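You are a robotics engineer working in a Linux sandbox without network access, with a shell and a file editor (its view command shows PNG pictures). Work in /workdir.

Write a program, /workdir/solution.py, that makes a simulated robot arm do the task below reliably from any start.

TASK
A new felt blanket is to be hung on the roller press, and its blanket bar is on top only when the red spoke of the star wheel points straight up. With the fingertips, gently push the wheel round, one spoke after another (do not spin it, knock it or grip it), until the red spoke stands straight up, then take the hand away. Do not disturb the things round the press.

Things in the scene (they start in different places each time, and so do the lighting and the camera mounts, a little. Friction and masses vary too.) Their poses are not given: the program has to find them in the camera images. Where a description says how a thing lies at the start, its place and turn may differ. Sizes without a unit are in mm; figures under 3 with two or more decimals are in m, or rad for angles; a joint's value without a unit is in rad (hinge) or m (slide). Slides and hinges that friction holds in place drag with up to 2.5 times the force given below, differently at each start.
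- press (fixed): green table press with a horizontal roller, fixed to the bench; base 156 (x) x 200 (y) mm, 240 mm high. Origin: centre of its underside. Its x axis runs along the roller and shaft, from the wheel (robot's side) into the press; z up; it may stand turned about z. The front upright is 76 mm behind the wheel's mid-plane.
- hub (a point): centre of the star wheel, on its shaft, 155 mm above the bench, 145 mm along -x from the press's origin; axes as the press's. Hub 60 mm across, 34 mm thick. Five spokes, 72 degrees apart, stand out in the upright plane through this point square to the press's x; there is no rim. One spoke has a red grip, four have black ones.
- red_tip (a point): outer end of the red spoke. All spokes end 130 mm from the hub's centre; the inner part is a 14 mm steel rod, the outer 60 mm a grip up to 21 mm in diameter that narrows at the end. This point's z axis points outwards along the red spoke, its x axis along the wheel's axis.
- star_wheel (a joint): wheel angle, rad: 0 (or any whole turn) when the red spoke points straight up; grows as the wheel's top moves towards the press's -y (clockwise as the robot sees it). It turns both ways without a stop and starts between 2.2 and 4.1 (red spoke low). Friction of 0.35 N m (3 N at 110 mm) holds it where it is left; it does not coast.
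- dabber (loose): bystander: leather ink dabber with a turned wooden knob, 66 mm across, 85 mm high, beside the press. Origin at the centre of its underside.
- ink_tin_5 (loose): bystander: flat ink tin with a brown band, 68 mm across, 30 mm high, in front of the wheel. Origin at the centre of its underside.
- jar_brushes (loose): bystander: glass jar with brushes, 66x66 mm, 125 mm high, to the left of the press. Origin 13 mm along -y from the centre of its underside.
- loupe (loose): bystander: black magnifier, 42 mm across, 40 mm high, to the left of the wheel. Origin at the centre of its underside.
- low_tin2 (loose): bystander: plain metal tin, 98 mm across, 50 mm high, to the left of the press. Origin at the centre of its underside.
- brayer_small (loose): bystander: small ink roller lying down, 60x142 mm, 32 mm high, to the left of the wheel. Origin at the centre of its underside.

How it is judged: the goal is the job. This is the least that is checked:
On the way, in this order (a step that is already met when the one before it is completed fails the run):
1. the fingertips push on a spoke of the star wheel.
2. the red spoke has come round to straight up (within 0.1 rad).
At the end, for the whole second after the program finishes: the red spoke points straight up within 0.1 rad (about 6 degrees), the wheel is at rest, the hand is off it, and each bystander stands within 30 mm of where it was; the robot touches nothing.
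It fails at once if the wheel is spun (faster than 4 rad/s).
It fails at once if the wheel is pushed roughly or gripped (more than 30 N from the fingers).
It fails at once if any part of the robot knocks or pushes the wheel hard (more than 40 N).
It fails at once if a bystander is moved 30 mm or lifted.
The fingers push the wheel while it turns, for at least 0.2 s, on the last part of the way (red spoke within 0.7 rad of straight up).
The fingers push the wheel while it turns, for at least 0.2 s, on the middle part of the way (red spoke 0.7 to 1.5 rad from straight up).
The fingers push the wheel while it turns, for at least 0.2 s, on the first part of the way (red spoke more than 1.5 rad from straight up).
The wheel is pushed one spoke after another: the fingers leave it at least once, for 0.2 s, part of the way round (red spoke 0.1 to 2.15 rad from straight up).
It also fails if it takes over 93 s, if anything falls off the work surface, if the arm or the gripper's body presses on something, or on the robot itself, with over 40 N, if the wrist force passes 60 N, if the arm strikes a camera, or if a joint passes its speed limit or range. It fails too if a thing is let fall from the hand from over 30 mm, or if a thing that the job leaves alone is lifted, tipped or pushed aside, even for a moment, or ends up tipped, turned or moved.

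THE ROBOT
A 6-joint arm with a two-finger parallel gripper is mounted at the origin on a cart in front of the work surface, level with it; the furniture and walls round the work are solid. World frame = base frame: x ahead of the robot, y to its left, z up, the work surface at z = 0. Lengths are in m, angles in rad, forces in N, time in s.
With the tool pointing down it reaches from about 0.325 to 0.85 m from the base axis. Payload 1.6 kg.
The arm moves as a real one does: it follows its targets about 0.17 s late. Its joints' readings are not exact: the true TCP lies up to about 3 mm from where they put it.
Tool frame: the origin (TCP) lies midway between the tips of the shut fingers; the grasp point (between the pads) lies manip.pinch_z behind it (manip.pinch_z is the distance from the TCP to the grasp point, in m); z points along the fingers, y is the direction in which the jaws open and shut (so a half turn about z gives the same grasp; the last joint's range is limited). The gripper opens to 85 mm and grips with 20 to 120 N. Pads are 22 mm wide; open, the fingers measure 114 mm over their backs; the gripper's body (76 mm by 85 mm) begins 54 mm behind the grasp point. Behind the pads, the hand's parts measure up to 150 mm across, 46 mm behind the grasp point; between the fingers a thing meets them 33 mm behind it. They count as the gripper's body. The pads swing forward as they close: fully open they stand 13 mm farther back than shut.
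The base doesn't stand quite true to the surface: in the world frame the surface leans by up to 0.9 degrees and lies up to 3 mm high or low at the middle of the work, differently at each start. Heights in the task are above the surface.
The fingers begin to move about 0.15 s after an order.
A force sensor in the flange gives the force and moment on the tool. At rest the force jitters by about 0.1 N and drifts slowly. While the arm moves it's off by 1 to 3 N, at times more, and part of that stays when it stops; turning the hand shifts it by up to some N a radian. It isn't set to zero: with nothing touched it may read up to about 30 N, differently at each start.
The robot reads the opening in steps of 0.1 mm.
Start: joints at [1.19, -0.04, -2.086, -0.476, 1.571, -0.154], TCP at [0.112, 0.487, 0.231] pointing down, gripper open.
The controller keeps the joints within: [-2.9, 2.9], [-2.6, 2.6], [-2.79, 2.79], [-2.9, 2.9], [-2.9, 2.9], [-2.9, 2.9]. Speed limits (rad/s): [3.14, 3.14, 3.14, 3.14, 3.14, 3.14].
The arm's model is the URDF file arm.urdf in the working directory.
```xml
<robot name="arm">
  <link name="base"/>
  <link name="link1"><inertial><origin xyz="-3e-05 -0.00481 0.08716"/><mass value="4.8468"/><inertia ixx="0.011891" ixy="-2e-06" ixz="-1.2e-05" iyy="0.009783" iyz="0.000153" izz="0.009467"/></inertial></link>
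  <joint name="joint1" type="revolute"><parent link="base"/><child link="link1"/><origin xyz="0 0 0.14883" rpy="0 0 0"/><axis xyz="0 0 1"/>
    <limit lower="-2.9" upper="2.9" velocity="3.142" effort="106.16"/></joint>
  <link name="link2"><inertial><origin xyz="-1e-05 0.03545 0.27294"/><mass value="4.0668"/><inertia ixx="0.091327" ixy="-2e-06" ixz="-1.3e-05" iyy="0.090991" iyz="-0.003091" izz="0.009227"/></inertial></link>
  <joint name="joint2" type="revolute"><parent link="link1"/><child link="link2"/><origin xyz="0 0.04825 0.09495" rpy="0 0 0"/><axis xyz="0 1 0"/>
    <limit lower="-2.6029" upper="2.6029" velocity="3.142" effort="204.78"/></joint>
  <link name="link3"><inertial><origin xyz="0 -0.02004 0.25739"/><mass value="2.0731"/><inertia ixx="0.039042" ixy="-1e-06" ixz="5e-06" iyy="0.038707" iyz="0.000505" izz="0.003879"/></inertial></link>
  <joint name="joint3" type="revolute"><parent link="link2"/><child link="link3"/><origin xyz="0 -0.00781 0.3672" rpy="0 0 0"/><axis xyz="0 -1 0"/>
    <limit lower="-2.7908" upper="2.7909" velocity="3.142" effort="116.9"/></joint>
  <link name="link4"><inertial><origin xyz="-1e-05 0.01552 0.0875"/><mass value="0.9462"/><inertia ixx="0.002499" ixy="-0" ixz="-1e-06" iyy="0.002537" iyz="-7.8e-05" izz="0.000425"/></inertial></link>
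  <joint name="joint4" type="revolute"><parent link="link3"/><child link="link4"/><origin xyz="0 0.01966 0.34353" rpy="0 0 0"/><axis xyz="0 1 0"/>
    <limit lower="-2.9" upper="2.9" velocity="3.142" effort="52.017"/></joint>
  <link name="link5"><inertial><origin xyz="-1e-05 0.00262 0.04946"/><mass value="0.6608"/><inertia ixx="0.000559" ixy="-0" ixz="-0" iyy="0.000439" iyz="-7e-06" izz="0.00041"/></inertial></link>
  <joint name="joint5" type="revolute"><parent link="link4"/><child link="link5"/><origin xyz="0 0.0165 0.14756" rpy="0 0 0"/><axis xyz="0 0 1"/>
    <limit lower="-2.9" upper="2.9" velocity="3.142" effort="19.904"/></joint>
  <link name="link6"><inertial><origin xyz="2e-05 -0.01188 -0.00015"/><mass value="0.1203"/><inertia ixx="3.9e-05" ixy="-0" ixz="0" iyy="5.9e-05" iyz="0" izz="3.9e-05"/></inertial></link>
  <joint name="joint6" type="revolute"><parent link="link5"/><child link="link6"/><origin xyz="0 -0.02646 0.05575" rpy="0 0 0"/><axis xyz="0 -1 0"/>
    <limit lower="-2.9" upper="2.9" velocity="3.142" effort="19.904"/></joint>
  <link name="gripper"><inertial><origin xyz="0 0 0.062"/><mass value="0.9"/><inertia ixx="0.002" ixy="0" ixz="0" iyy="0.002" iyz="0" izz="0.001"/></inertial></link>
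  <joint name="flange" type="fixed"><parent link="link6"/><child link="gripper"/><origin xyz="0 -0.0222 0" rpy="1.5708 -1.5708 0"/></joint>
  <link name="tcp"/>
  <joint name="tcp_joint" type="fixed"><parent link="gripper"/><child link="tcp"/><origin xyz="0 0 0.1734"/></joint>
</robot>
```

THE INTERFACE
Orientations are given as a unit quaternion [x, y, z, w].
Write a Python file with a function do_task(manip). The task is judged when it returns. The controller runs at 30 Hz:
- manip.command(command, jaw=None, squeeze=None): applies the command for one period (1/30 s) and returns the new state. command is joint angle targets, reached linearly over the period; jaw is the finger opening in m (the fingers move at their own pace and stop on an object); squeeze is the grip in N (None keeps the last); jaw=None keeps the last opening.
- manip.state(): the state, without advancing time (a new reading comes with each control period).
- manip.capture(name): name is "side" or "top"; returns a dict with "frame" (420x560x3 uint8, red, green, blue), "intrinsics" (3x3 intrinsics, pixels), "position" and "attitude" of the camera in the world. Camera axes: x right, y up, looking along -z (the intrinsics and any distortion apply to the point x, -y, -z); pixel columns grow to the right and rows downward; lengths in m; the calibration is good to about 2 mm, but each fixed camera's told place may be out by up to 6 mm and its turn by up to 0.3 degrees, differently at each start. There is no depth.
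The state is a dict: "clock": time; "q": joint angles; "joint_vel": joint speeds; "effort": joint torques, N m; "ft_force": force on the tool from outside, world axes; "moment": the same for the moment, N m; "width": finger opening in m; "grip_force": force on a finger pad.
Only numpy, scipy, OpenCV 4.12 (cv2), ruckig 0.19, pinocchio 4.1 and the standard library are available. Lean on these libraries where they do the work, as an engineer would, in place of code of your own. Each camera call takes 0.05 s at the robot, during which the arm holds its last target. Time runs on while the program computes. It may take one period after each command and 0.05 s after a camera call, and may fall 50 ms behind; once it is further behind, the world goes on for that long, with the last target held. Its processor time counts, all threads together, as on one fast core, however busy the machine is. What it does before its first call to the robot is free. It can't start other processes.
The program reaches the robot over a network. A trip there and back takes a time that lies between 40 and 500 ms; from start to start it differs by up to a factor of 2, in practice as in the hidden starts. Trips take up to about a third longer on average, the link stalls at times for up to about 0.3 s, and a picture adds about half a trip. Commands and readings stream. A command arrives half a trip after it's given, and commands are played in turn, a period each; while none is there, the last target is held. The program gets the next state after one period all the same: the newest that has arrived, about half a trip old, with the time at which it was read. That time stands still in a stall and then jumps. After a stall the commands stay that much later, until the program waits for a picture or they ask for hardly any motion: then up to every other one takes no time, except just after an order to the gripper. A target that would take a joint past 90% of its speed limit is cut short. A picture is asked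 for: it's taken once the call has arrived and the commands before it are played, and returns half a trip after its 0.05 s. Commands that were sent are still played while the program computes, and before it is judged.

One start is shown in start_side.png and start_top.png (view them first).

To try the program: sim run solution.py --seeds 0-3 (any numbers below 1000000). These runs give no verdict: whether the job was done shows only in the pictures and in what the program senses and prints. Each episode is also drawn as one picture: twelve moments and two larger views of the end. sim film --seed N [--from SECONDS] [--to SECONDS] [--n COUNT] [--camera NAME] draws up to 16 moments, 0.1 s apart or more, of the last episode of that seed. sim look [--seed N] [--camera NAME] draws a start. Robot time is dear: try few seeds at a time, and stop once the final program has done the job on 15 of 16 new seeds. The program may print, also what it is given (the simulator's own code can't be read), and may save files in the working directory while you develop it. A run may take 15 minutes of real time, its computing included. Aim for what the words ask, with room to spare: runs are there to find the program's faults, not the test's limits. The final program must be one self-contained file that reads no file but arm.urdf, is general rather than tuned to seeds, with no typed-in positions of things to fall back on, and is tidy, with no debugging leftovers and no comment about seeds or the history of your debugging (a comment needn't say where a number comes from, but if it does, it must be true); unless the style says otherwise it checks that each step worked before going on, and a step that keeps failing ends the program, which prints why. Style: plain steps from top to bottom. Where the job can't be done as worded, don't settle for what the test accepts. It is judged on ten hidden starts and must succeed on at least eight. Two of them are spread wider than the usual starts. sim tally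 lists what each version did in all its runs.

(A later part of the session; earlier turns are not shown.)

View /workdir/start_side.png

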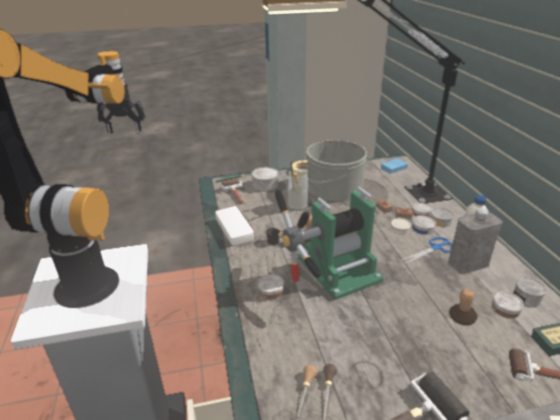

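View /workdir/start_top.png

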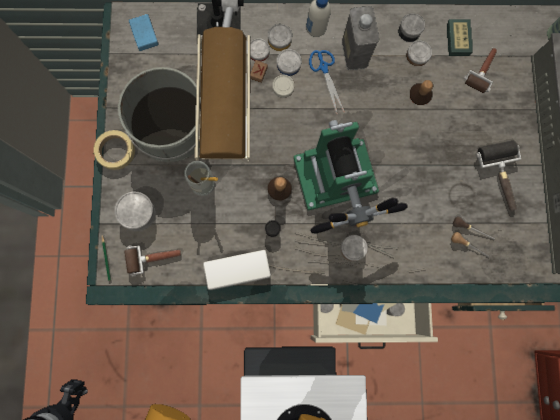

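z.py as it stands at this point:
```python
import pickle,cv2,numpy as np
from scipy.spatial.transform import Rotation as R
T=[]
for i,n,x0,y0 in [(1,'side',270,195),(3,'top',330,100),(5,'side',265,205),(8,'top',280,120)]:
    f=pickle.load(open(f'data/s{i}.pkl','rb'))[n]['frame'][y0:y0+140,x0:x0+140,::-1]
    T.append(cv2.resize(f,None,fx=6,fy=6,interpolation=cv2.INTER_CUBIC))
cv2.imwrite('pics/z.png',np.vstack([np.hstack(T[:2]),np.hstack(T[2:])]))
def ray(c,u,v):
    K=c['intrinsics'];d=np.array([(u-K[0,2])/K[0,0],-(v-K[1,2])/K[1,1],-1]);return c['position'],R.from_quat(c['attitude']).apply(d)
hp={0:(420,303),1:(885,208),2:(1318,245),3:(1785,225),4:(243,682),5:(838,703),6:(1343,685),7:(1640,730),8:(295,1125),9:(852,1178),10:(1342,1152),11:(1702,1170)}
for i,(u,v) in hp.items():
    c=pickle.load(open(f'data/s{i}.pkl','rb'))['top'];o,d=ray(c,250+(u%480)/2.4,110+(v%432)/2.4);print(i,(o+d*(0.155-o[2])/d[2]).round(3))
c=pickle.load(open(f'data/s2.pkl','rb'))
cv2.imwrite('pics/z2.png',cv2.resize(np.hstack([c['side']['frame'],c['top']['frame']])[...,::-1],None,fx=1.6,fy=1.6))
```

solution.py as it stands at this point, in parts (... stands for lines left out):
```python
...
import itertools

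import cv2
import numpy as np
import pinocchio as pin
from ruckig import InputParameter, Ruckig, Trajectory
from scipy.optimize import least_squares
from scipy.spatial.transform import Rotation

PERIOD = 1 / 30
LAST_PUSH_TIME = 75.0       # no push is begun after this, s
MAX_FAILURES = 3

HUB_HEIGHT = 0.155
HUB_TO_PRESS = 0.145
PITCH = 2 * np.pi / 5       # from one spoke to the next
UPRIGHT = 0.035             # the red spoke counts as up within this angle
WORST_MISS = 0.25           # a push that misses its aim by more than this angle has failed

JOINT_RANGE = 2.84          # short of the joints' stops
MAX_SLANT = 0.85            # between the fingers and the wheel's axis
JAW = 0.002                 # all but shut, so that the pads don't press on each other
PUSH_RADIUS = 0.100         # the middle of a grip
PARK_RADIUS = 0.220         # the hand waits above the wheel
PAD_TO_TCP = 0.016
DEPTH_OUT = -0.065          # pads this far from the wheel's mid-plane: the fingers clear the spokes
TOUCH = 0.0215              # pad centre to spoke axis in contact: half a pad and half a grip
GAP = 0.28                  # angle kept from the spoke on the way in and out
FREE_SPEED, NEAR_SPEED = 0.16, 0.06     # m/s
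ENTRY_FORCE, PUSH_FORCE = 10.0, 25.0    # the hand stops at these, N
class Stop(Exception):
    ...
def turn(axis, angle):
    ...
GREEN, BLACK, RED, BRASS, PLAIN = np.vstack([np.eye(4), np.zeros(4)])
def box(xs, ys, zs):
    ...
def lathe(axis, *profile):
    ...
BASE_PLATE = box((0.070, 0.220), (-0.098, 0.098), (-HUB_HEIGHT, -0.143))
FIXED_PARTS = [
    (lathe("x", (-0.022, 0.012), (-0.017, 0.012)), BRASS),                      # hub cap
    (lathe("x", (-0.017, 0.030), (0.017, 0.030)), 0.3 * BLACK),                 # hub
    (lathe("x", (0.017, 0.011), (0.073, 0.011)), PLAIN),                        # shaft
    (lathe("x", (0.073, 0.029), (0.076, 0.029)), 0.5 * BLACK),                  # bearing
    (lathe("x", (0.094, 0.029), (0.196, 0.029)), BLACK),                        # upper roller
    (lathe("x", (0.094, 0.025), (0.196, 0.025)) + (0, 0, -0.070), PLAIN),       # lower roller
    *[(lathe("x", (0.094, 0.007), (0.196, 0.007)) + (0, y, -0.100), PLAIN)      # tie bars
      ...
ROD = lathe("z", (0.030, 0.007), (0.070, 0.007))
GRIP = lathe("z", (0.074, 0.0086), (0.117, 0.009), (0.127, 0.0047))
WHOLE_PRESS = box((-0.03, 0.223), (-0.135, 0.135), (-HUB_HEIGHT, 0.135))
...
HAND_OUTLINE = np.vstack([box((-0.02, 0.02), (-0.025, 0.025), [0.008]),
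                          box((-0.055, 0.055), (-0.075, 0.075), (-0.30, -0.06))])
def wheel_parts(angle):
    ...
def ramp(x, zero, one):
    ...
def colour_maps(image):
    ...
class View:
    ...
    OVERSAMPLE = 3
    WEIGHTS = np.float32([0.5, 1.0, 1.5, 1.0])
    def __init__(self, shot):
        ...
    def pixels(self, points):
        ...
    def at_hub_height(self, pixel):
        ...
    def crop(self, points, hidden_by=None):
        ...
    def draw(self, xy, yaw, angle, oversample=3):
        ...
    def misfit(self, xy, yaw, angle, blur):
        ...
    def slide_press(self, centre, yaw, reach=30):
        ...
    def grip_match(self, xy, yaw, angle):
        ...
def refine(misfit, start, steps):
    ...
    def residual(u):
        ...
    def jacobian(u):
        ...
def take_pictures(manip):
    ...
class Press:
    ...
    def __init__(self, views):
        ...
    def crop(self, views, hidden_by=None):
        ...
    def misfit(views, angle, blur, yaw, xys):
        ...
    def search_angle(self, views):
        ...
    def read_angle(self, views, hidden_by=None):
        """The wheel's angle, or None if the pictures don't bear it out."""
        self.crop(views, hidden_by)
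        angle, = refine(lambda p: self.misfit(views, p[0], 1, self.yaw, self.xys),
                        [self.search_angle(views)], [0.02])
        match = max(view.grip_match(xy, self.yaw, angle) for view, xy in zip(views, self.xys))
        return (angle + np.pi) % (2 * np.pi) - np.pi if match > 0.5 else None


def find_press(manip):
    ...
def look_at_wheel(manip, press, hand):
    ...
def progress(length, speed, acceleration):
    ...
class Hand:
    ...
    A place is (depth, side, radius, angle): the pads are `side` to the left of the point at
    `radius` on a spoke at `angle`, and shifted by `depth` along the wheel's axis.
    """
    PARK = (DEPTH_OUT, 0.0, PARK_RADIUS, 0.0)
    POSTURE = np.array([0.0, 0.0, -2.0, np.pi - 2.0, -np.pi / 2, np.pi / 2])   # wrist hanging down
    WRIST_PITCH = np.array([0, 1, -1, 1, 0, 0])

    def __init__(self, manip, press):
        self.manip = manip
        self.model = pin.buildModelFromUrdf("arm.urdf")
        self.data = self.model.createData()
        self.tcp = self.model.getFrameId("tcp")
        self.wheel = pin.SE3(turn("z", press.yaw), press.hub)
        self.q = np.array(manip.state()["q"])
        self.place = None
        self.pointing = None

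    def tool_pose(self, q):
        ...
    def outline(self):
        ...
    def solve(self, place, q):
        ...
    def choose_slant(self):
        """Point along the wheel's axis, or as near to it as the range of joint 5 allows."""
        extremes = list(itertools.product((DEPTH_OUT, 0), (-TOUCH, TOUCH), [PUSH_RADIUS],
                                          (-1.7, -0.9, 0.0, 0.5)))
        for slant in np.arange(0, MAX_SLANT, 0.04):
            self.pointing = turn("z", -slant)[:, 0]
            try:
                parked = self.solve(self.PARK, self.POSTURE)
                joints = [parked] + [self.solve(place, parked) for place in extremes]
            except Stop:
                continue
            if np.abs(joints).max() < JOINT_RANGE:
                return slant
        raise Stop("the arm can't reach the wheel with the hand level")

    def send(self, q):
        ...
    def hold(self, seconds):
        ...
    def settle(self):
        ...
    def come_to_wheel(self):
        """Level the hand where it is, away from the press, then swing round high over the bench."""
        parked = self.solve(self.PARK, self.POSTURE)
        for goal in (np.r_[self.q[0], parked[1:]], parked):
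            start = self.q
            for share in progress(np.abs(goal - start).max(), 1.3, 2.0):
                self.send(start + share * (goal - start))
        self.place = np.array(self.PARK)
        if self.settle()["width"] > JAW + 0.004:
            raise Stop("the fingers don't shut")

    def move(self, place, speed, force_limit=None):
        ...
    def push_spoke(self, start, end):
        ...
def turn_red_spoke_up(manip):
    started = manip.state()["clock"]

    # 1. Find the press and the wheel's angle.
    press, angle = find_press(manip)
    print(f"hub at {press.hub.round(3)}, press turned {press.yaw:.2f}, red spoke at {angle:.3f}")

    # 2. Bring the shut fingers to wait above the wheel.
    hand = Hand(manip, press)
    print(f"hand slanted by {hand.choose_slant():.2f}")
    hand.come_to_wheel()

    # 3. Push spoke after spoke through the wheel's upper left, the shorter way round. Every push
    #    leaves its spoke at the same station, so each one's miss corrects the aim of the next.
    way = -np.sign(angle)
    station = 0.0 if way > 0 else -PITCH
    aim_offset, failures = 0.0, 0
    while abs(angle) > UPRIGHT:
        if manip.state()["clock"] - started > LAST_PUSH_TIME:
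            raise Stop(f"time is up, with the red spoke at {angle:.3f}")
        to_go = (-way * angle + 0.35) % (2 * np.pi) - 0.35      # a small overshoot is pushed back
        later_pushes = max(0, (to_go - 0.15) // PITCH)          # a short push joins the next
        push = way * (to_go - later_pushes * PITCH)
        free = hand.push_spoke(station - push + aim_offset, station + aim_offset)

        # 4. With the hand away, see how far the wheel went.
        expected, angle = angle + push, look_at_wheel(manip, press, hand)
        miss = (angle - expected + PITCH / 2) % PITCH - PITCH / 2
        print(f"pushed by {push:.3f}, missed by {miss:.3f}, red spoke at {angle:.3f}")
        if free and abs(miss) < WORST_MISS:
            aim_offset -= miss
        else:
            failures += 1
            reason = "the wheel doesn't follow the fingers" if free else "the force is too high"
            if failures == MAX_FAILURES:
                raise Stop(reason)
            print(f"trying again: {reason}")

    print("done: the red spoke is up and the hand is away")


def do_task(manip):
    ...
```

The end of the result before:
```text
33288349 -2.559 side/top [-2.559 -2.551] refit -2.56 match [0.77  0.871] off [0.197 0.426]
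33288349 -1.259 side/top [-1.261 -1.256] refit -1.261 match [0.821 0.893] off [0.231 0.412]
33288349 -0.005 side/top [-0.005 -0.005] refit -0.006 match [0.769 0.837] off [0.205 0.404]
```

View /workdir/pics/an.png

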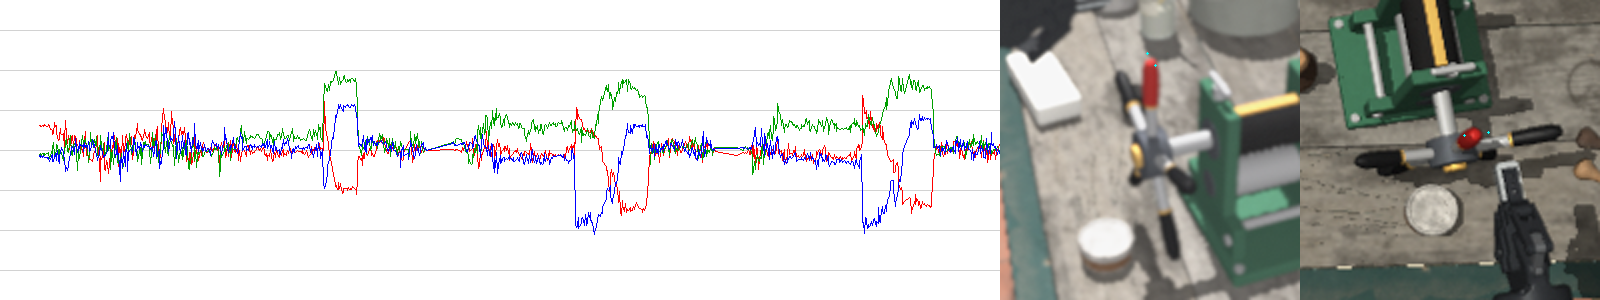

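```bash
cd /workdir; sim run dev.py --seeds 6-9 | tee o.txt; sim run dev.py --seeds 1 | tee -a o.txt; python3 an.py $(awk '/ log /{print $2}' o.txt)
```

View /workdir/pics/an.png

```text
seed 6: ran (31.92 s, 1.41 s of it while the program computed)
  peaks (forces smoothed over 0.04 s; joint_speed as a share of its limit): {'wrist_N': 10.69, 'joint_speed': 0.45}
  printed:
    hub at [ 0.524 -0.233  0.155], press turned 0.33, red spoke at -2.221
    hand slanted by 0.16
    pushed by 0.964, missed by -0.026, red spoke at -1.283
    pushed by 1.283, missed by -0.001, red spoke at -0.001
    done: the red spoke is up and the hand is away
    log 35015248
seed 7: ran (40.84 s, 1.22 s of it while the program computed)
  peaks (forces smoothed over 0.04 s; joint_speed as a share of its limit): {'wrist_N': 5.56, 'joint_speed': 0.44}
  printed:
    hub at [ 0.464 -0.062  0.155], press turned 0.02, red spoke at 2.776
    hand slanted by 0.00
    pushed by -0.263, missed by 0.000, red spoke at 2.514
    pushed by -1.257, missed by -0.012, red spoke at 1.245
    pushed by -1.245, missed by 0.008, red spoke at 0.008
    done: the red spoke is up and the hand is away
    log 34185236
seed 8: ran (33.55 s, 1.32 s of it while the program computed)
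  peaks (forces smoothed over 0.04 s; joint_speed as a share of its limit): {'wrist_N': 8.23, 'joint_speed': 0.44}
  printed:
    hub at [ 0.517 -0.149  0.155], press turned 0.52, red spoke at -2.442
    hand slanted by 0.24
    pushed by 1.186, missed by 0.004, red spoke at -1.252
    pushed by 1.252, missed by -0.001, red spoke at -0.001
    done: the red spoke is up and the hand is away
    log 33332431
seed 9: ran (43.07 s, 1.59 s of it while the program computed)
  peaks (forces smoothed over 0.04 s; joint_speed as a share of its limit): {'wrist_N': 7.2, 'joint_speed': 0.44}
  printed:
    hub at [ 0.467 -0.201  0.155], press turned 0.35, red spoke at -2.723
    hand slanted by 0.24
    pushed by 0.210, missed by -0.044, red spoke at -2.557
    pushed by 1.300, missed by 0.000, red spoke at -1.257
    pushed by 1.257, missed by -0.007, red spoke at -0.007
    done: the red spoke is up and the hand is away
    log 33904752
seed 6 drawn, picture: /workdir/pics/film_17_6.png
seed 7 drawn, picture: /workdir/pics/film_17_7.png
seed 8 drawn, picture: /workdir/pics/film_17_8.png
seed 9 drawn, picture: /workdir/pics/film_17_9.png
4 run
seed 1: ran (42.36 s, 1.45 s of it while the program computed)
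  peaks (forces smoothed over 0.04 s; joint_speed as a share of its limit): {'wrist_N': 6.89, 'joint_speed': 0.45}
  printed:
    hub at [ 0.549 -0.254  0.155], press turned 0.42, red spoke at 2.797
    hand slanted by 0.20
    pushed by -0.284, missed by -0.000, red spoke at 2.513
    pushed by -1.256, missed by 0.001, red spoke at 1.258
    pushed by -1.258, missed by 0.008, red spoke at 0.008
    done: the red spoke is up and the hand is away
    log 36788925
seed 1 drawn, picture: /workdir/pics/film_18_1.png
1 run
35015248 -1.283 side/top [-1.283 -1.283] refit -1.287 match [0.869 0.921] off [0.162 0.442]
35015248 -0.001 side/top [-0.003 -0.001] refit -0.006 match [0.852 0.913] off [0.16  0.555]
34185236 2.514 side/top [2.514 2.511] refit 2.515 match [0.814 0.859] off [0.429 0.342]
34185236 1.245 side/top [1.245 1.242] refit 1.245 match [0.807 0.878] off [0.422 0.502]
34185236 0.008 side/top [-0.004  0.015] refit 0.004 match [0.82  0.878] off [0.339 0.475]
33332431 -1.252 side/top [-1.252 -1.252] refit -1.253 match [0.852 0.904] off [0.153 0.439]
33332431 -0.001 side/top [-0.005  0.004] refit -0.001 match [0.809 0.885] off [0.191 0.533]
33904752 -2.557 side/top [-2.546 -2.577] refit -2.554 match [0.801 0.896] off [0.358 0.419]
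33904752 -1.257 side/top [-1.255 -1.271] refit -1.264 match [0.858 0.911] off [0.368 0.432]
33904752 -0.007 side/top [-0.007 -0.017] refit -0.01 match [0.779 0.913] off [0.213 0.558]
36788925 2.513 side/top [2.513 2.506] refit 2.51 match [0.851 0.899] off [0.078 0.357]
36788925 1.258 side/top [1.258 1.259] refit 1.26 match [0.846 0.959] off [0.087 0.59 ]
36788925 0.008 side/top [0.008 0.009] refit 0.007 match [0.833 0.942] off [0.084 0.582]
```

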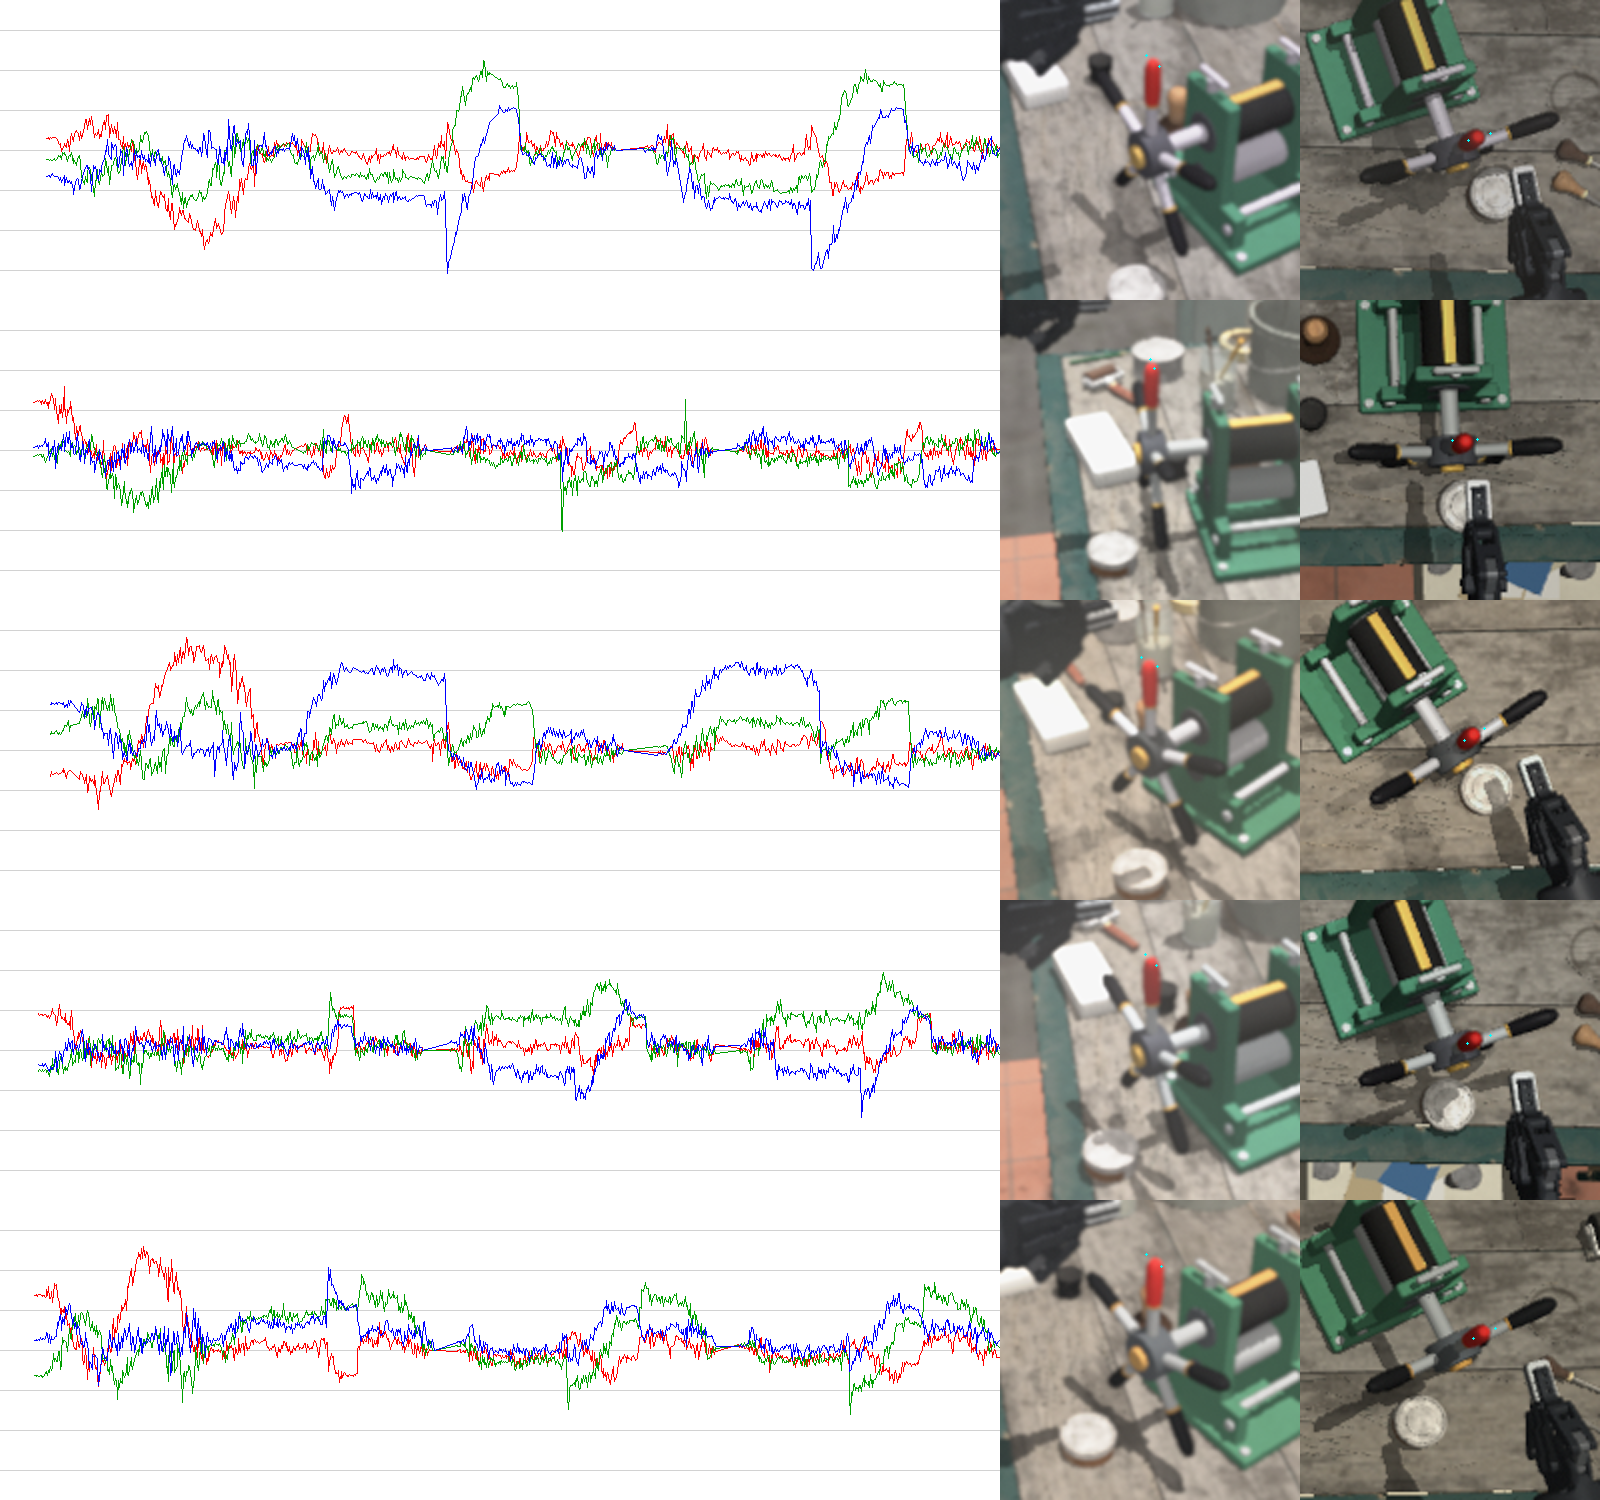

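```bash
cd /workdir; python3 - <<'E'
s=open('solution.py').read()
def rep(a,b):
    global s
    assert s.count(a)==1,a
    s=s.replace(a,b)
rep("            aim_offset -= miss\n","            aim_offset -= miss\n            failures = 0\n")
rep("MAX_FAILURES = 3\n","MAX_FAILURES = 3            # in a row, for any step\n")
rep("match > 0.5","match > 0.6")
open('solution.py','w').write(s)
t=s.replace("np.arange(0, MAX_SLANT, 0.04)","np.arange(0.72, MAX_SLANT, 0.04)").replace("station + aim_offset)","station + aim_offset + (0.08*way if later_pushes==0 and abs(push)>1 else 0))").replace("aim_offset -= miss","aim_offset -= miss - (0.08*way if later_pushes==0 and abs(push)>1 else 0)")
open('dev.py','w').write(t+open('wrap.txt').read())
import pickle,numpy as np
from solution import View
d=pickle.load(open('data/s2.pkl','rb'));A=[];b=[]
for n,p in (('side',(267,18)),('top',(226,156))):
    v=View(d[n]);r=v.axes@np.linalg.solve(v.intrinsics,(*p,1));r/=np.linalg.norm(r);P=np.eye(3)-np.outer(r,r);A.append(P);b.append(P@v.eye)
print('lamp end',np.linalg.lstsq(np.vstack(A),np.hstack(b),rcond=None)[0])
E
sim run dev.py --seeds 6 | tee o.txt; sim run dev.py --seeds 1 | tee -a o.txt; python3 an.py $(awk '/ log /{print $2}' o.txt); sim film --seed 1 --from 19 --to 27 --n 12 --camera top
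```

View /workdir/pics/an.png

```text
lamp end [0.53972703 0.15562299 0.6518289 ]
seed 6: ran (48.81 s, 1.77 s of it while the program computed)
  peaks (forces smoothed over 0.04 s; joint_speed as a share of its limit): {'wrist_N': 10.54, 'joint_speed': 0.47}
  printed:
    hub at [ 0.524 -0.233  0.155], press turned 0.33, red spoke at -2.221
    hand slanted by 0.72
    pushed by 0.964, missed by -0.064, red spoke at -1.321
    pushed by 1.321, missed by 0.070, red spoke at 0.070
    pushed by -0.070, missed by 0.070, red spoke at 0.070
    pushed by -0.070, missed by 0.030, red spoke at 0.030
    done: the red spoke is up and the hand is away
    log 35015248
seed 6 drawn, picture: /workdir/pics/film_19_6.png
1 run
seed 1: ran (61.97 s, 1.87 s of it while the program computed)
  peaks (forces smoothed over 0.04 s; joint_speed as a share of its limit): {'wrist_N': 11.89, 'joint_speed': 0.5}
  printed:
    hub at [ 0.549 -0.254  0.155], press turned 0.42, red spoke at 2.797
    hand slanted by 0.72
    pushed by -0.284, missed by 0.003, red spoke at 2.516
    pushed by -1.259, missed by -0.000, red spoke at 1.256
    pushed by -1.256, missed by -0.068, red spoke at -0.068
    pushed by 0.068, missed by -0.038, red spoke at -0.038
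    pushed by 0.038, missed by -0.003, red spoke at -0.003
    done: the red spoke is up and the hand is away
    log 36788925
seed 1 drawn, picture: /workdir/pics/film_20_1.png
1 run
35015248 -1.321 side/top [-1.32  -1.321] refit -1.323 match [0.87  0.919] off [0.147 0.443]
35015248 0.07 side/top [0.071 0.072] refit 0.071 match [0.85  0.917] off [0.177 0.56 ]
35015248 0.07 side/top [0.07  0.072] refit 0.07 match [0.849 0.917] off [0.177 0.56 ]
35015248 0.03 side/top [0.03  0.032] refit 0.029 match [0.856 0.913] off [0.185 0.556]
36788925 2.516 side/top [2.516 2.507] refit 2.515 match [0.853 0.906] off [0.078 0.354]
36788925 1.256 side/top [1.256 1.258] refit 1.257 match [0.842 0.957] off [0.083 0.592]
36788925 -0.068 side/top [-0.067 -0.068] refit -0.069 match [0.828 0.929] off [0.095 0.563]
36788925 -0.038 side/top [-0.038 -0.038] refit -0.039 match [0.83  0.935] off [0.089 0.575]
36788925 -0.003 side/top [-0.004 -0.003] refit -0.005 match [0.83  0.941] off [0.082 0.588]
picture: /workdir/pics/part_0_1.png
```

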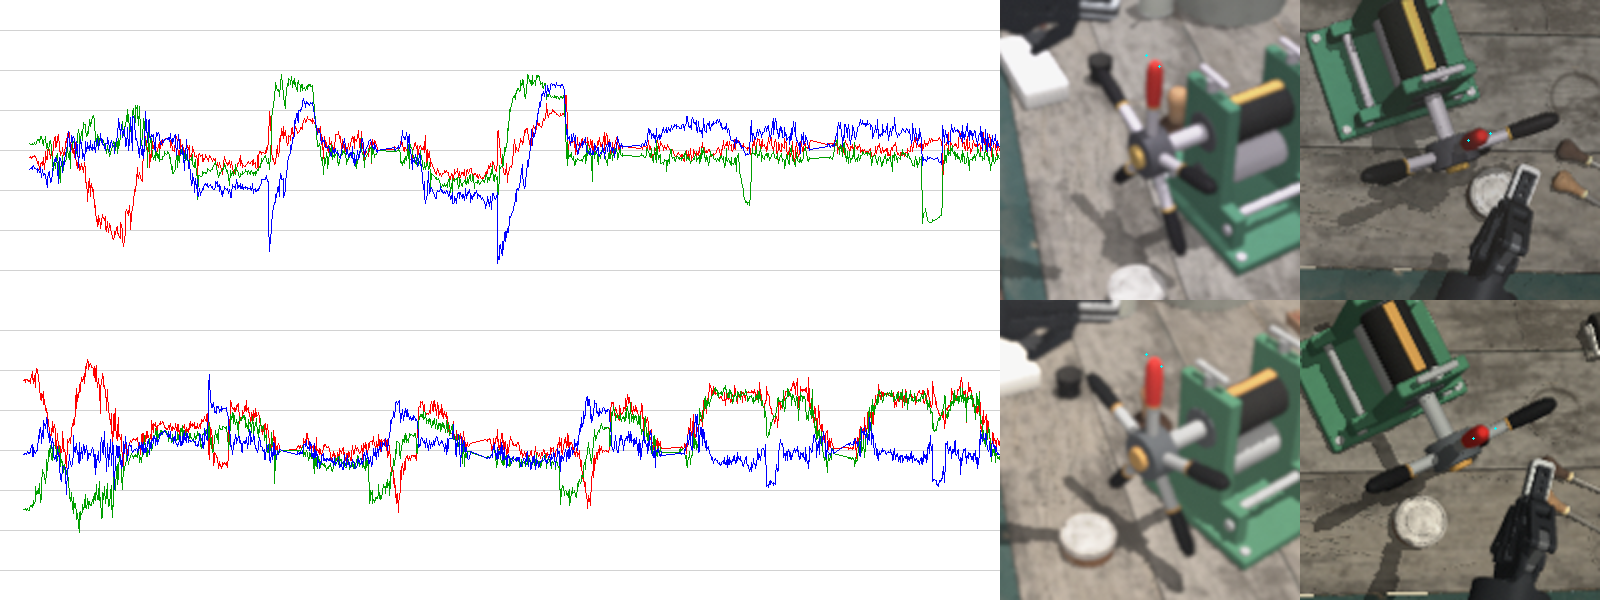

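View /workdir/pics/part_0_1.png

```bash
cd /workdir; cat > t4.py <<'E'
import types,numpy as np
from solution import *
class M:
    def __init__(s): s.q=np.array([1.19,-0.04,-2.086,-0.476,1.571,-0.154]); s.L=[s.q]
    def state(s): return dict(q=s.q,joint_vel=np.zeros(6),ft_force=np.zeros(3),width=0.002,clock=0)
    def command(s,q,**k): s.q=q; s.L.append(q); return s.state()
lamp=np.c_[np.linspace(.54,.8,10),np.full(10,.156),np.full(10,.65)]
for X,Y,yaw in [(.645,-.16,.08),(.69,-.27,.53),(.69,-.27,-.37),(.72,-.32,.7),(.575,-.32,.7),(.72,-.32,0),(.72,0,-.55),(.6,-.27,.53)]:
    x,y=X-.145*np.cos(yaw),Y-.145*np.sin(yaw)
    m=M(); h=Hand(m,types.SimpleNamespace(yaw=yaw,hub=np.array([x,y,.155])))
    try: sl=h.choose_slant()
    except Stop as e: print(X,Y,yaw,e); continue
    h.come_to_wheel(); d=9
    for q in m.L:
        h.tool_pose(q); d=min(d,*[np.linalg.norm(lamp-h.data.oMi[j].translation,axis=1).min() for j in (3,4)])
    print(X,Y,yaw,round(sl,2),'lamp dist',round(d,3),m.q.round(2))
E
python3 t4.py
```

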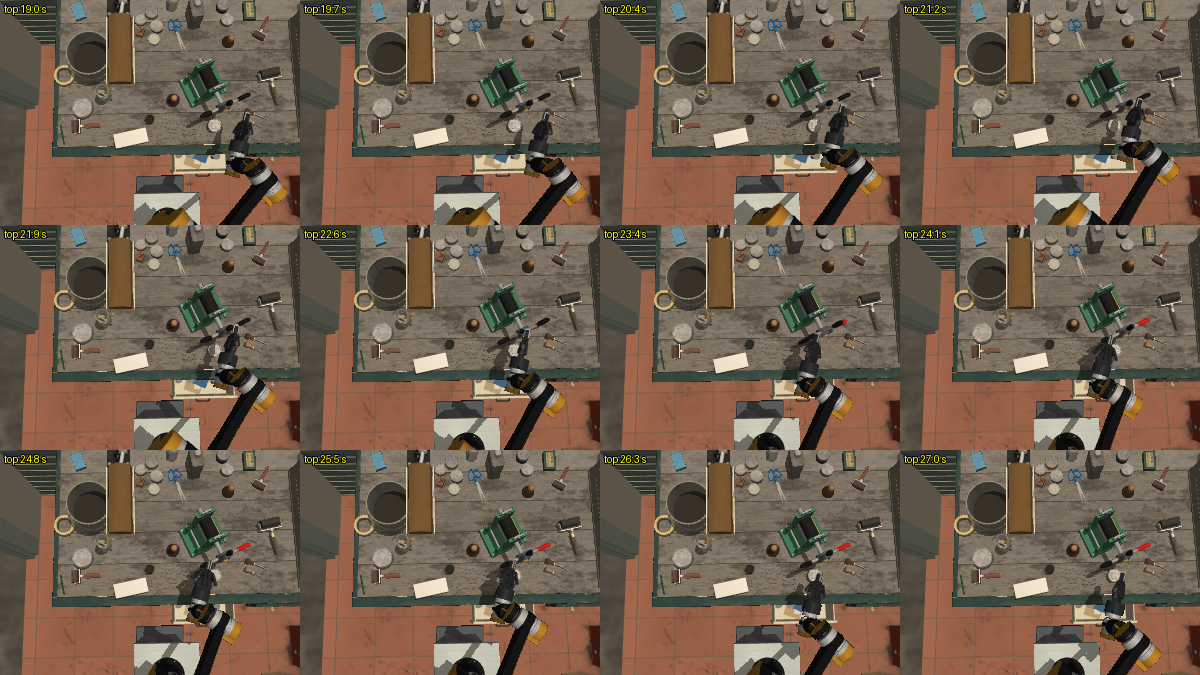

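```text
0.645 -0.16 0.08 0.0 lamp dist 0.275 [-0.96 -0.14 -1.8   1.49 -2.61  1.57]
0.69 -0.27 0.53 0.36 lamp dist 0.089 [-1.08  0.46 -1.09  1.59 -2.82  1.57]
0.69 -0.27 -0.37 0.0 lamp dist 0.251 [-0.61 -0.07 -1.74  1.48 -1.82  1.57]
0.72 -0.32 0.7 0.56 lamp dist 0.073 [-1.07  0.79 -0.56  1.79 -2.78  1.57]
0.575 -0.32 0.7 0.84 lamp dist 0.114 [-1.27  0.35 -1.25  1.54 -2.71  1.57]
0.72 -0.32 0 0.0 lamp dist 0.143 [-0.99  0.25 -1.38  1.51 -2.56  1.57]
0.72 0 -0.55 0.0 lamp dist 0.189 [ 0.36  0.21 -1.44  1.5  -0.67  1.57]
0.6 -0.27 0.53 0.56 lamp dist 0.156 [-1.23  0.21 -1.43  1.5  -2.77  1.57]
```

```bash
cd /workdir; python3 - <<'E'
s=open('solution.py').read()
def rep(a,b):
    global s
    assert s.count(a)==1,a
    s=s.replace(a,b)
a=s.index('    POSTURE = '); b=s.index('    def __init__(self, manip, press)')
s=s[:a]+'''    # Arm drawn in, wrist hanging down, hand level and higher than the wheel.
    FOLDED = np.array([0.0, -0.15, -1.75, np.pi - 1.6, -np.pi / 2, np.pi / 2])
    WRIST_PITCH = np.array([0, 1, -1, 1, 0, 0])     # times the joints: pi when the wrist hangs down

'''+s[b:]
s=s.replace("self.POSTURE","self.FOLDED")
rep('''"""Level the hand where it is, away from the press, then swing round high over the bench."""''','''"""Level the hand beside the bench, swing round with the arm drawn in, then reach out."""''')
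rep('''        for goal in (np.r_[self.q[0], parked[1:]], parked):
''','''        levelled = np.r_[self.q[0], self.FOLDED[1:]]
        swung = np.r_[parked[0], self.FOLDED[1:4], parked[4:]]
        for goal in (levelled, swung, parked):
''')
rep("from scipy.spatial.transform import Rotation\n","from scipy.spatial.transform import Rotation\n")
open('solution.py','w').write(s)
t=open('t4.py').read().replace("d=9","d=9;z=9").replace("        h.tool_pose(q); d","        P=h.tool_pose(q).translation; z=min(z,P[2]) if P[1]<.3 else z; d").replace("round(d,3),","round(d,3),'z',round(z,3),").replace("(.6,-.27,.53)]","(.6,-.27,.53),(.575,0,0),(.575,0,.7),(.575,0,-.6),(.575,-.32,-.6)]")
open('t4.py','w').write(t)
E
python3 t4.py; awk 'length>100' solution.py; sed -n 1,45p solution.py; sed -n '/- moving/,$p' solution.py
```

```text
0.645 -0.16 0.08 0.0 lamp dist 0.273 z 0.375 [-0.96 -0.14 -1.8   1.49 -2.61  1.57]
0.69 -0.27 0.53 0.36 lamp dist 0.273 z 0.375 [-1.08  0.46 -1.09  1.59 -2.82  1.57]
0.69 -0.27 -0.37 0.0 lamp dist 0.273 z 0.375 [-0.61 -0.07 -1.74  1.48 -1.82  1.57]
0.72 -0.32 0.7 0.56 lamp dist 0.273 z 0.375 [-1.07  0.79 -0.56  1.79 -2.78  1.57]
0.575 -0.32 0.7 0.84 lamp dist 0.273 z 0.375 [-1.27  0.35 -1.25  1.54 -2.71  1.57]
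0.72 -0.32 0 0.0 lamp dist 0.273 z 0.375 [-0.99  0.25 -1.38  1.51 -2.56  1.57]
0.72 0 -0.55 0.0 lamp dist 0.189 z 0.375 [ 0.36  0.21 -1.44  1.5  -0.66  1.57]
0.6 -0.27 0.53 0.56 lamp dist 0.273 z 0.375 [-1.23  0.21 -1.43  1.5  -2.77  1.57]
0.575 0 0 0.0 lamp dist 0.273 z 0.375 [-0.5  -0.59 -2.07  1.65 -2.07  1.57]
0.575 0 0.7 0.52 lamp dist 0.273 z 0.375 [-0.97 -0.22 -1.86  1.5  -2.72  1.57]
0.575 0 -0.6 0.0 lamp dist 0.315 z 0.375 [ 0.56 -0.06 -1.72  1.48 -0.41  1.57]
0.575 -0.32 -0.6 0.0 lamp dist 0.273 z 0.375 [-0.67 -0.3  -1.92  1.52 -1.64  1.57]
"""Turn the press's star wheel, a spoke at a time, until its red spoke is up.

The press and the wheel's angle are found by fitting a drawn model to both camera
pictures. The shut fingers, held level along the wheel's axis, reach in behind a spoke,
push it round with their sides and draw out. The cameras check each push.

Wheel frame: origin at the hub, axes as the press's. Angles turn about its x, from straight up.
"""
import itertools

import cv2
import numpy as np
import pinocchio as pin
from ruckig import InputParameter, Ruckig, Trajectory
from scipy.optimize import least_squares
from scipy.spatial.transform import Rotation

PERIOD = 1 / 30
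LAST_PUSH_TIME = 75.0       # no push is begun after this, s
MAX_FAILURES = 3            # in a row, for any step

HUB_HEIGHT = 0.155
HUB_TO_PRESS = 0.145
PITCH = 2 * np.pi / 5       # from one spoke to the next
UPRIGHT = 0.035             # the red spoke counts as up within this angle
WORST_MISS = 0.25           # a push that misses its aim by more than this angle has failed

JOINT_RANGE = 2.84          # short of the joints' stops
MAX_SLANT = 0.85            # between the fingers and the wheel's axis
JAW = 0.002                 # all but shut, so that the pads don't press on each other
PUSH_RADIUS = 0.100         # the middle of a grip
PARK_RADIUS = 0.220         # the hand waits above the wheel
PAD_TO_TCP = 0.016
DEPTH_OUT = -0.065          # pads this far from the wheel's mid-plane: the fingers clear the spokes
TOUCH = 0.0215              # pad centre to spoke axis in contact: half a pad and half a grip
GAP = 0.28                  # angle kept from the spoke on the way in and out
FREE_SPEED, NEAR_SPEED = 0.16, 0.06     # m/s
ENTRY_FORCE, PUSH_FORCE = 10.0, 25.0    # the hand stops at these, N


class Stop(Exception):
    """The job can't go on."""


def turn(axis, angle):
# ---------------------------------------------------------------- moving

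def progress(length, speed, acceleration):
    """The share of a smooth rest-to-rest move that is done after each period."""
    if length < 1e-6:
        return [1.0]
    request, trajectory = InputParameter(1), Trajectory(1)
    request.current_position, request.target_position = [0.0], [length]
    request.max_velocity, request.max_acceleration = [speed], [acceleration]
    request.max_jerk = [8 * acceleration]
    Ruckig(1).calculate(request, trajectory)
    times = np.linspace(0, trajectory.duration, int(trajectory.duration / PERIOD) + 2)[1:]
    return [trajectory.at_time(t)[0][0] / length for t in times]


class Hand:
    """The shut fingers, level and pointing through the wheel, their sides flat to a spoke.

    A place is (depth, side, radius, angle): the pads are `side` to the left of the point at
    `radius` on a spoke at `angle`, and shifted by `depth` along the wheel's axis.
    """
    PARK = (DEPTH_OUT, 0.0, PARK_RADIUS, 0.0)
    # Arm drawn in, wrist hanging down, hand level and higher than the wheel.
    FOLDED = np.array([0.0, -0.15, -1.75, np.pi - 1.6, -np.pi / 2, np.pi / 2])
    WRIST_PITCH = np.array([0, 1, -1, 1, 0, 0])     # times the joints: pi when the wrist hangs down

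    def __init__(self, manip, press):
        self.manip = manip
        self.model = pin.buildModelFromUrdf("arm.urdf")
        self.data = self.model.createData()
        self.tcp = self.model.getFrameId("tcp")
        self.wheel = pin.SE3(turn("z", press.yaw), press.hub)
        self.q = np.array(manip.state()["q"])
        self.place = None
        self.pointing = None

    def tool_pose(self, q):
        pin.framesForwardKinematics(self.model, self.data, q)
        return self.data.oMf[self.tcp].copy()

    def outline(self):
        pose = self.tool_pose(self.q)
        return HAND_OUTLINE @ pose.rotation.T + pose.translation

    def solve(self, place, q):
        """Joints for a place, near `q`, with joint 5's axis kept upright."""
        depth, side, radius, angle = place
        spoke = turn("x", angle)[:, 2]
        left = np.cross(spoke, self.pointing)
        left /= np.linalg.norm(left)
        axes = np.column_stack([left, np.cross(self.pointing, left), self.pointing])
        tcp = (depth, 0, 0) + radius * spoke + side * left + PAD_TO_TCP * self.pointing
        goal = self.wheel * pin.SE3(axes, tcp)
        for _ in range(100):
            error = np.r_[pin.log6(self.tool_pose(q).actInv(goal)).vector,
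                          np.pi - self.WRIST_PITCH @ q]
            if np.abs(error).max() < 2e-5:
                return q
            jacobian = pin.computeFrameJacobian(self.model, self.data, q, self.tcp)
            step = np.linalg.lstsq(np.vstack([jacobian, self.WRIST_PITCH]), error, rcond=None)[0]
            q = q + step / max(1.0, np.abs(step).max() / 0.2)
        raise Stop("the wheel is out of the arm's reach")

    def choose_slant(self):
        """Point along the wheel's axis, or as near to it as the range of joint 5 allows."""
        extremes = list(itertools.product((DEPTH_OUT, 0), (-TOUCH, TOUCH), [PUSH_RADIUS],
                                          (-1.7, -0.9, 0.0, 0.5)))
        for slant in np.arange(0, MAX_SLANT, 0.04):
            self.pointing = turn("z", -slant)[:, 0]
            try:
                parked = self.solve(self.PARK, self.FOLDED)
                joints = [parked] + [self.solve(place, parked) for place in extremes]
            except Stop:
                continue
            if np.abs(joints).max() < JOINT_RANGE:
                return slant
        raise Stop("the arm can't reach the wheel with the hand level")

    def send(self, q):
        self.q = q
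        return self.manip.command(q, jaw=JAW, squeeze=20)

    def hold(self, seconds):
        for _ in range(round(seconds / PERIOD)):
            self.send(self.q)

    def settle(self):
        """Wait until the readings show the arm at rest on its target."""
        for _ in range(round(3.0 / PERIOD)):
            state = self.send(self.q)
            if np.abs(state["q"] - self.q).max() < 0.01 and np.abs(state["joint_vel"]).max() < 0.02:
                return state
        raise Stop("the arm doesn't reach its target")

    def come_to_wheel(self):
        """Level the hand beside the bench, swing round with the arm drawn in, then reach out."""
        parked = self.solve(self.PARK, self.FOLDED)
        levelled = np.r_[self.q[0], self.FOLDED[1:]]
        swung = np.r_[parked[0], self.FOLDED[1:4], parked[4:]]
        for goal in (levelled, swung, parked):
            start = self.q
            for share in progress(np.abs(goal - start).max(), 1.3, 2.0):
                self.send(start + share * (goal - start))
        self.place = np.array(self.PARK)
        if self.settle()["width"] > JAW + 0.004:
            raise Stop("the fingers don't shut")

    def move(self, place, speed, force_limit=None):
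        """Go to a place; False if the hand stopped short because the force grew by the limit."""
        start, change = self.place, np.array(place) - self.place
        rest_force = self.settle()["ft_force"] if force_limit else None
        length = np.linalg.norm(change * (1, 1, 1, PUSH_RADIUS))
        for share in progress(length, speed, 4 * speed):
            self.place = start + share * change
            state = self.send(self.solve(self.place, self.q))
            if force_limit and np.linalg.norm(state["ft_force"] - rest_force) > force_limit:
                return False
        return True

    def push_spoke(self, start, end):
        """Push the spoke that is at angle `start` round to `end` and park; False if it resisted."""
        way = np.sign(end - start)
        side, behind = way * TOUCH, start - way * GAP
        self.move((DEPTH_OUT, side, PUSH_RADIUS, behind), FREE_SPEED)
        free = self.move((0, side, PUSH_RADIUS, behind), NEAR_SPEED, ENTRY_FORCE)
        if free:
            free = self.move((0, side, PUSH_RADIUS, end), NEAR_SPEED, PUSH_FORCE)
            if free:
                self.hold(0.4)
            self.move(self.place - (0, 0, 0, way * GAP), NEAR_SPEED)
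        self.move((DEPTH_OUT, *self.place[1:]), FREE_SPEED)
        self.move(self.PARK, FREE_SPEED)
        self.settle()
        return free


# ---------------------------------------------------------------- the job

def turn_red_spoke_up(manip):
    started = manip.state()["clock"]

    # 1. Find the press and the wheel's angle.
    press, angle = find_press(manip)
    print(f"hub at {press.hub.round(3)}, press turned {press.yaw:.2f}, red spoke at {angle:.3f}")

    # 2. Bring the shut fingers to wait above the wheel.
    hand = Hand(manip, press)
    print(f"hand slanted by {hand.choose_slant():.2f}")
    hand.come_to_wheel()

    # 3. Push spoke after spoke through the wheel's upper left, the shorter way round. Every push
    #    leaves its spoke at the same station, so each one's miss corrects the aim of the next.
    way = -np.sign(angle)
    station = 0.0 if way > 0 else -PITCH
    aim_offset, failures = 0.0, 0
    while abs(angle) > UPRIGHT:
        if manip.state()["clock"] - started > LAST_PUSH_TIME:
            raise Stop(f"time is up, with the red spoke at {angle:.3f}")
        to_go = (-way * angle + 0.35) % (2 * np.pi) - 0.35      # a small overshoot is pushed back
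        later_pushes = max(0, (to_go - 0.15) // PITCH)          # a short push joins the next
        push = way * (to_go - later_pushes * PITCH)
        free = hand.push_spoke(station - push + aim_offset, station + aim_offset)

        # 4. With the hand away, see how far the wheel went.
        expected, angle = angle + push, look_at_wheel(manip, press, hand)
        miss = (angle - expected + PITCH / 2) % PITCH - PITCH / 2
        print(f"pushed by {push:.3f}, missed by {miss:.3f}, red spoke at {angle:.3f}")
        if free and abs(miss) < WORST_MISS:
            aim_offset -= miss
            failures = 0
        else:
            failures += 1
            reason = "the wheel doesn't follow the fingers" if free else "the force is too high"
            if failures == MAX_FAILURES:
                raise Stop(reason)
            print(f"trying again: {reason}")

    print("done: the red spoke is up and the hand is away")


def do_task(manip):
    try:
        turn_red_spoke_up(manip)
    except Stop as reason:
        print(f"stopped: {reason}")
```

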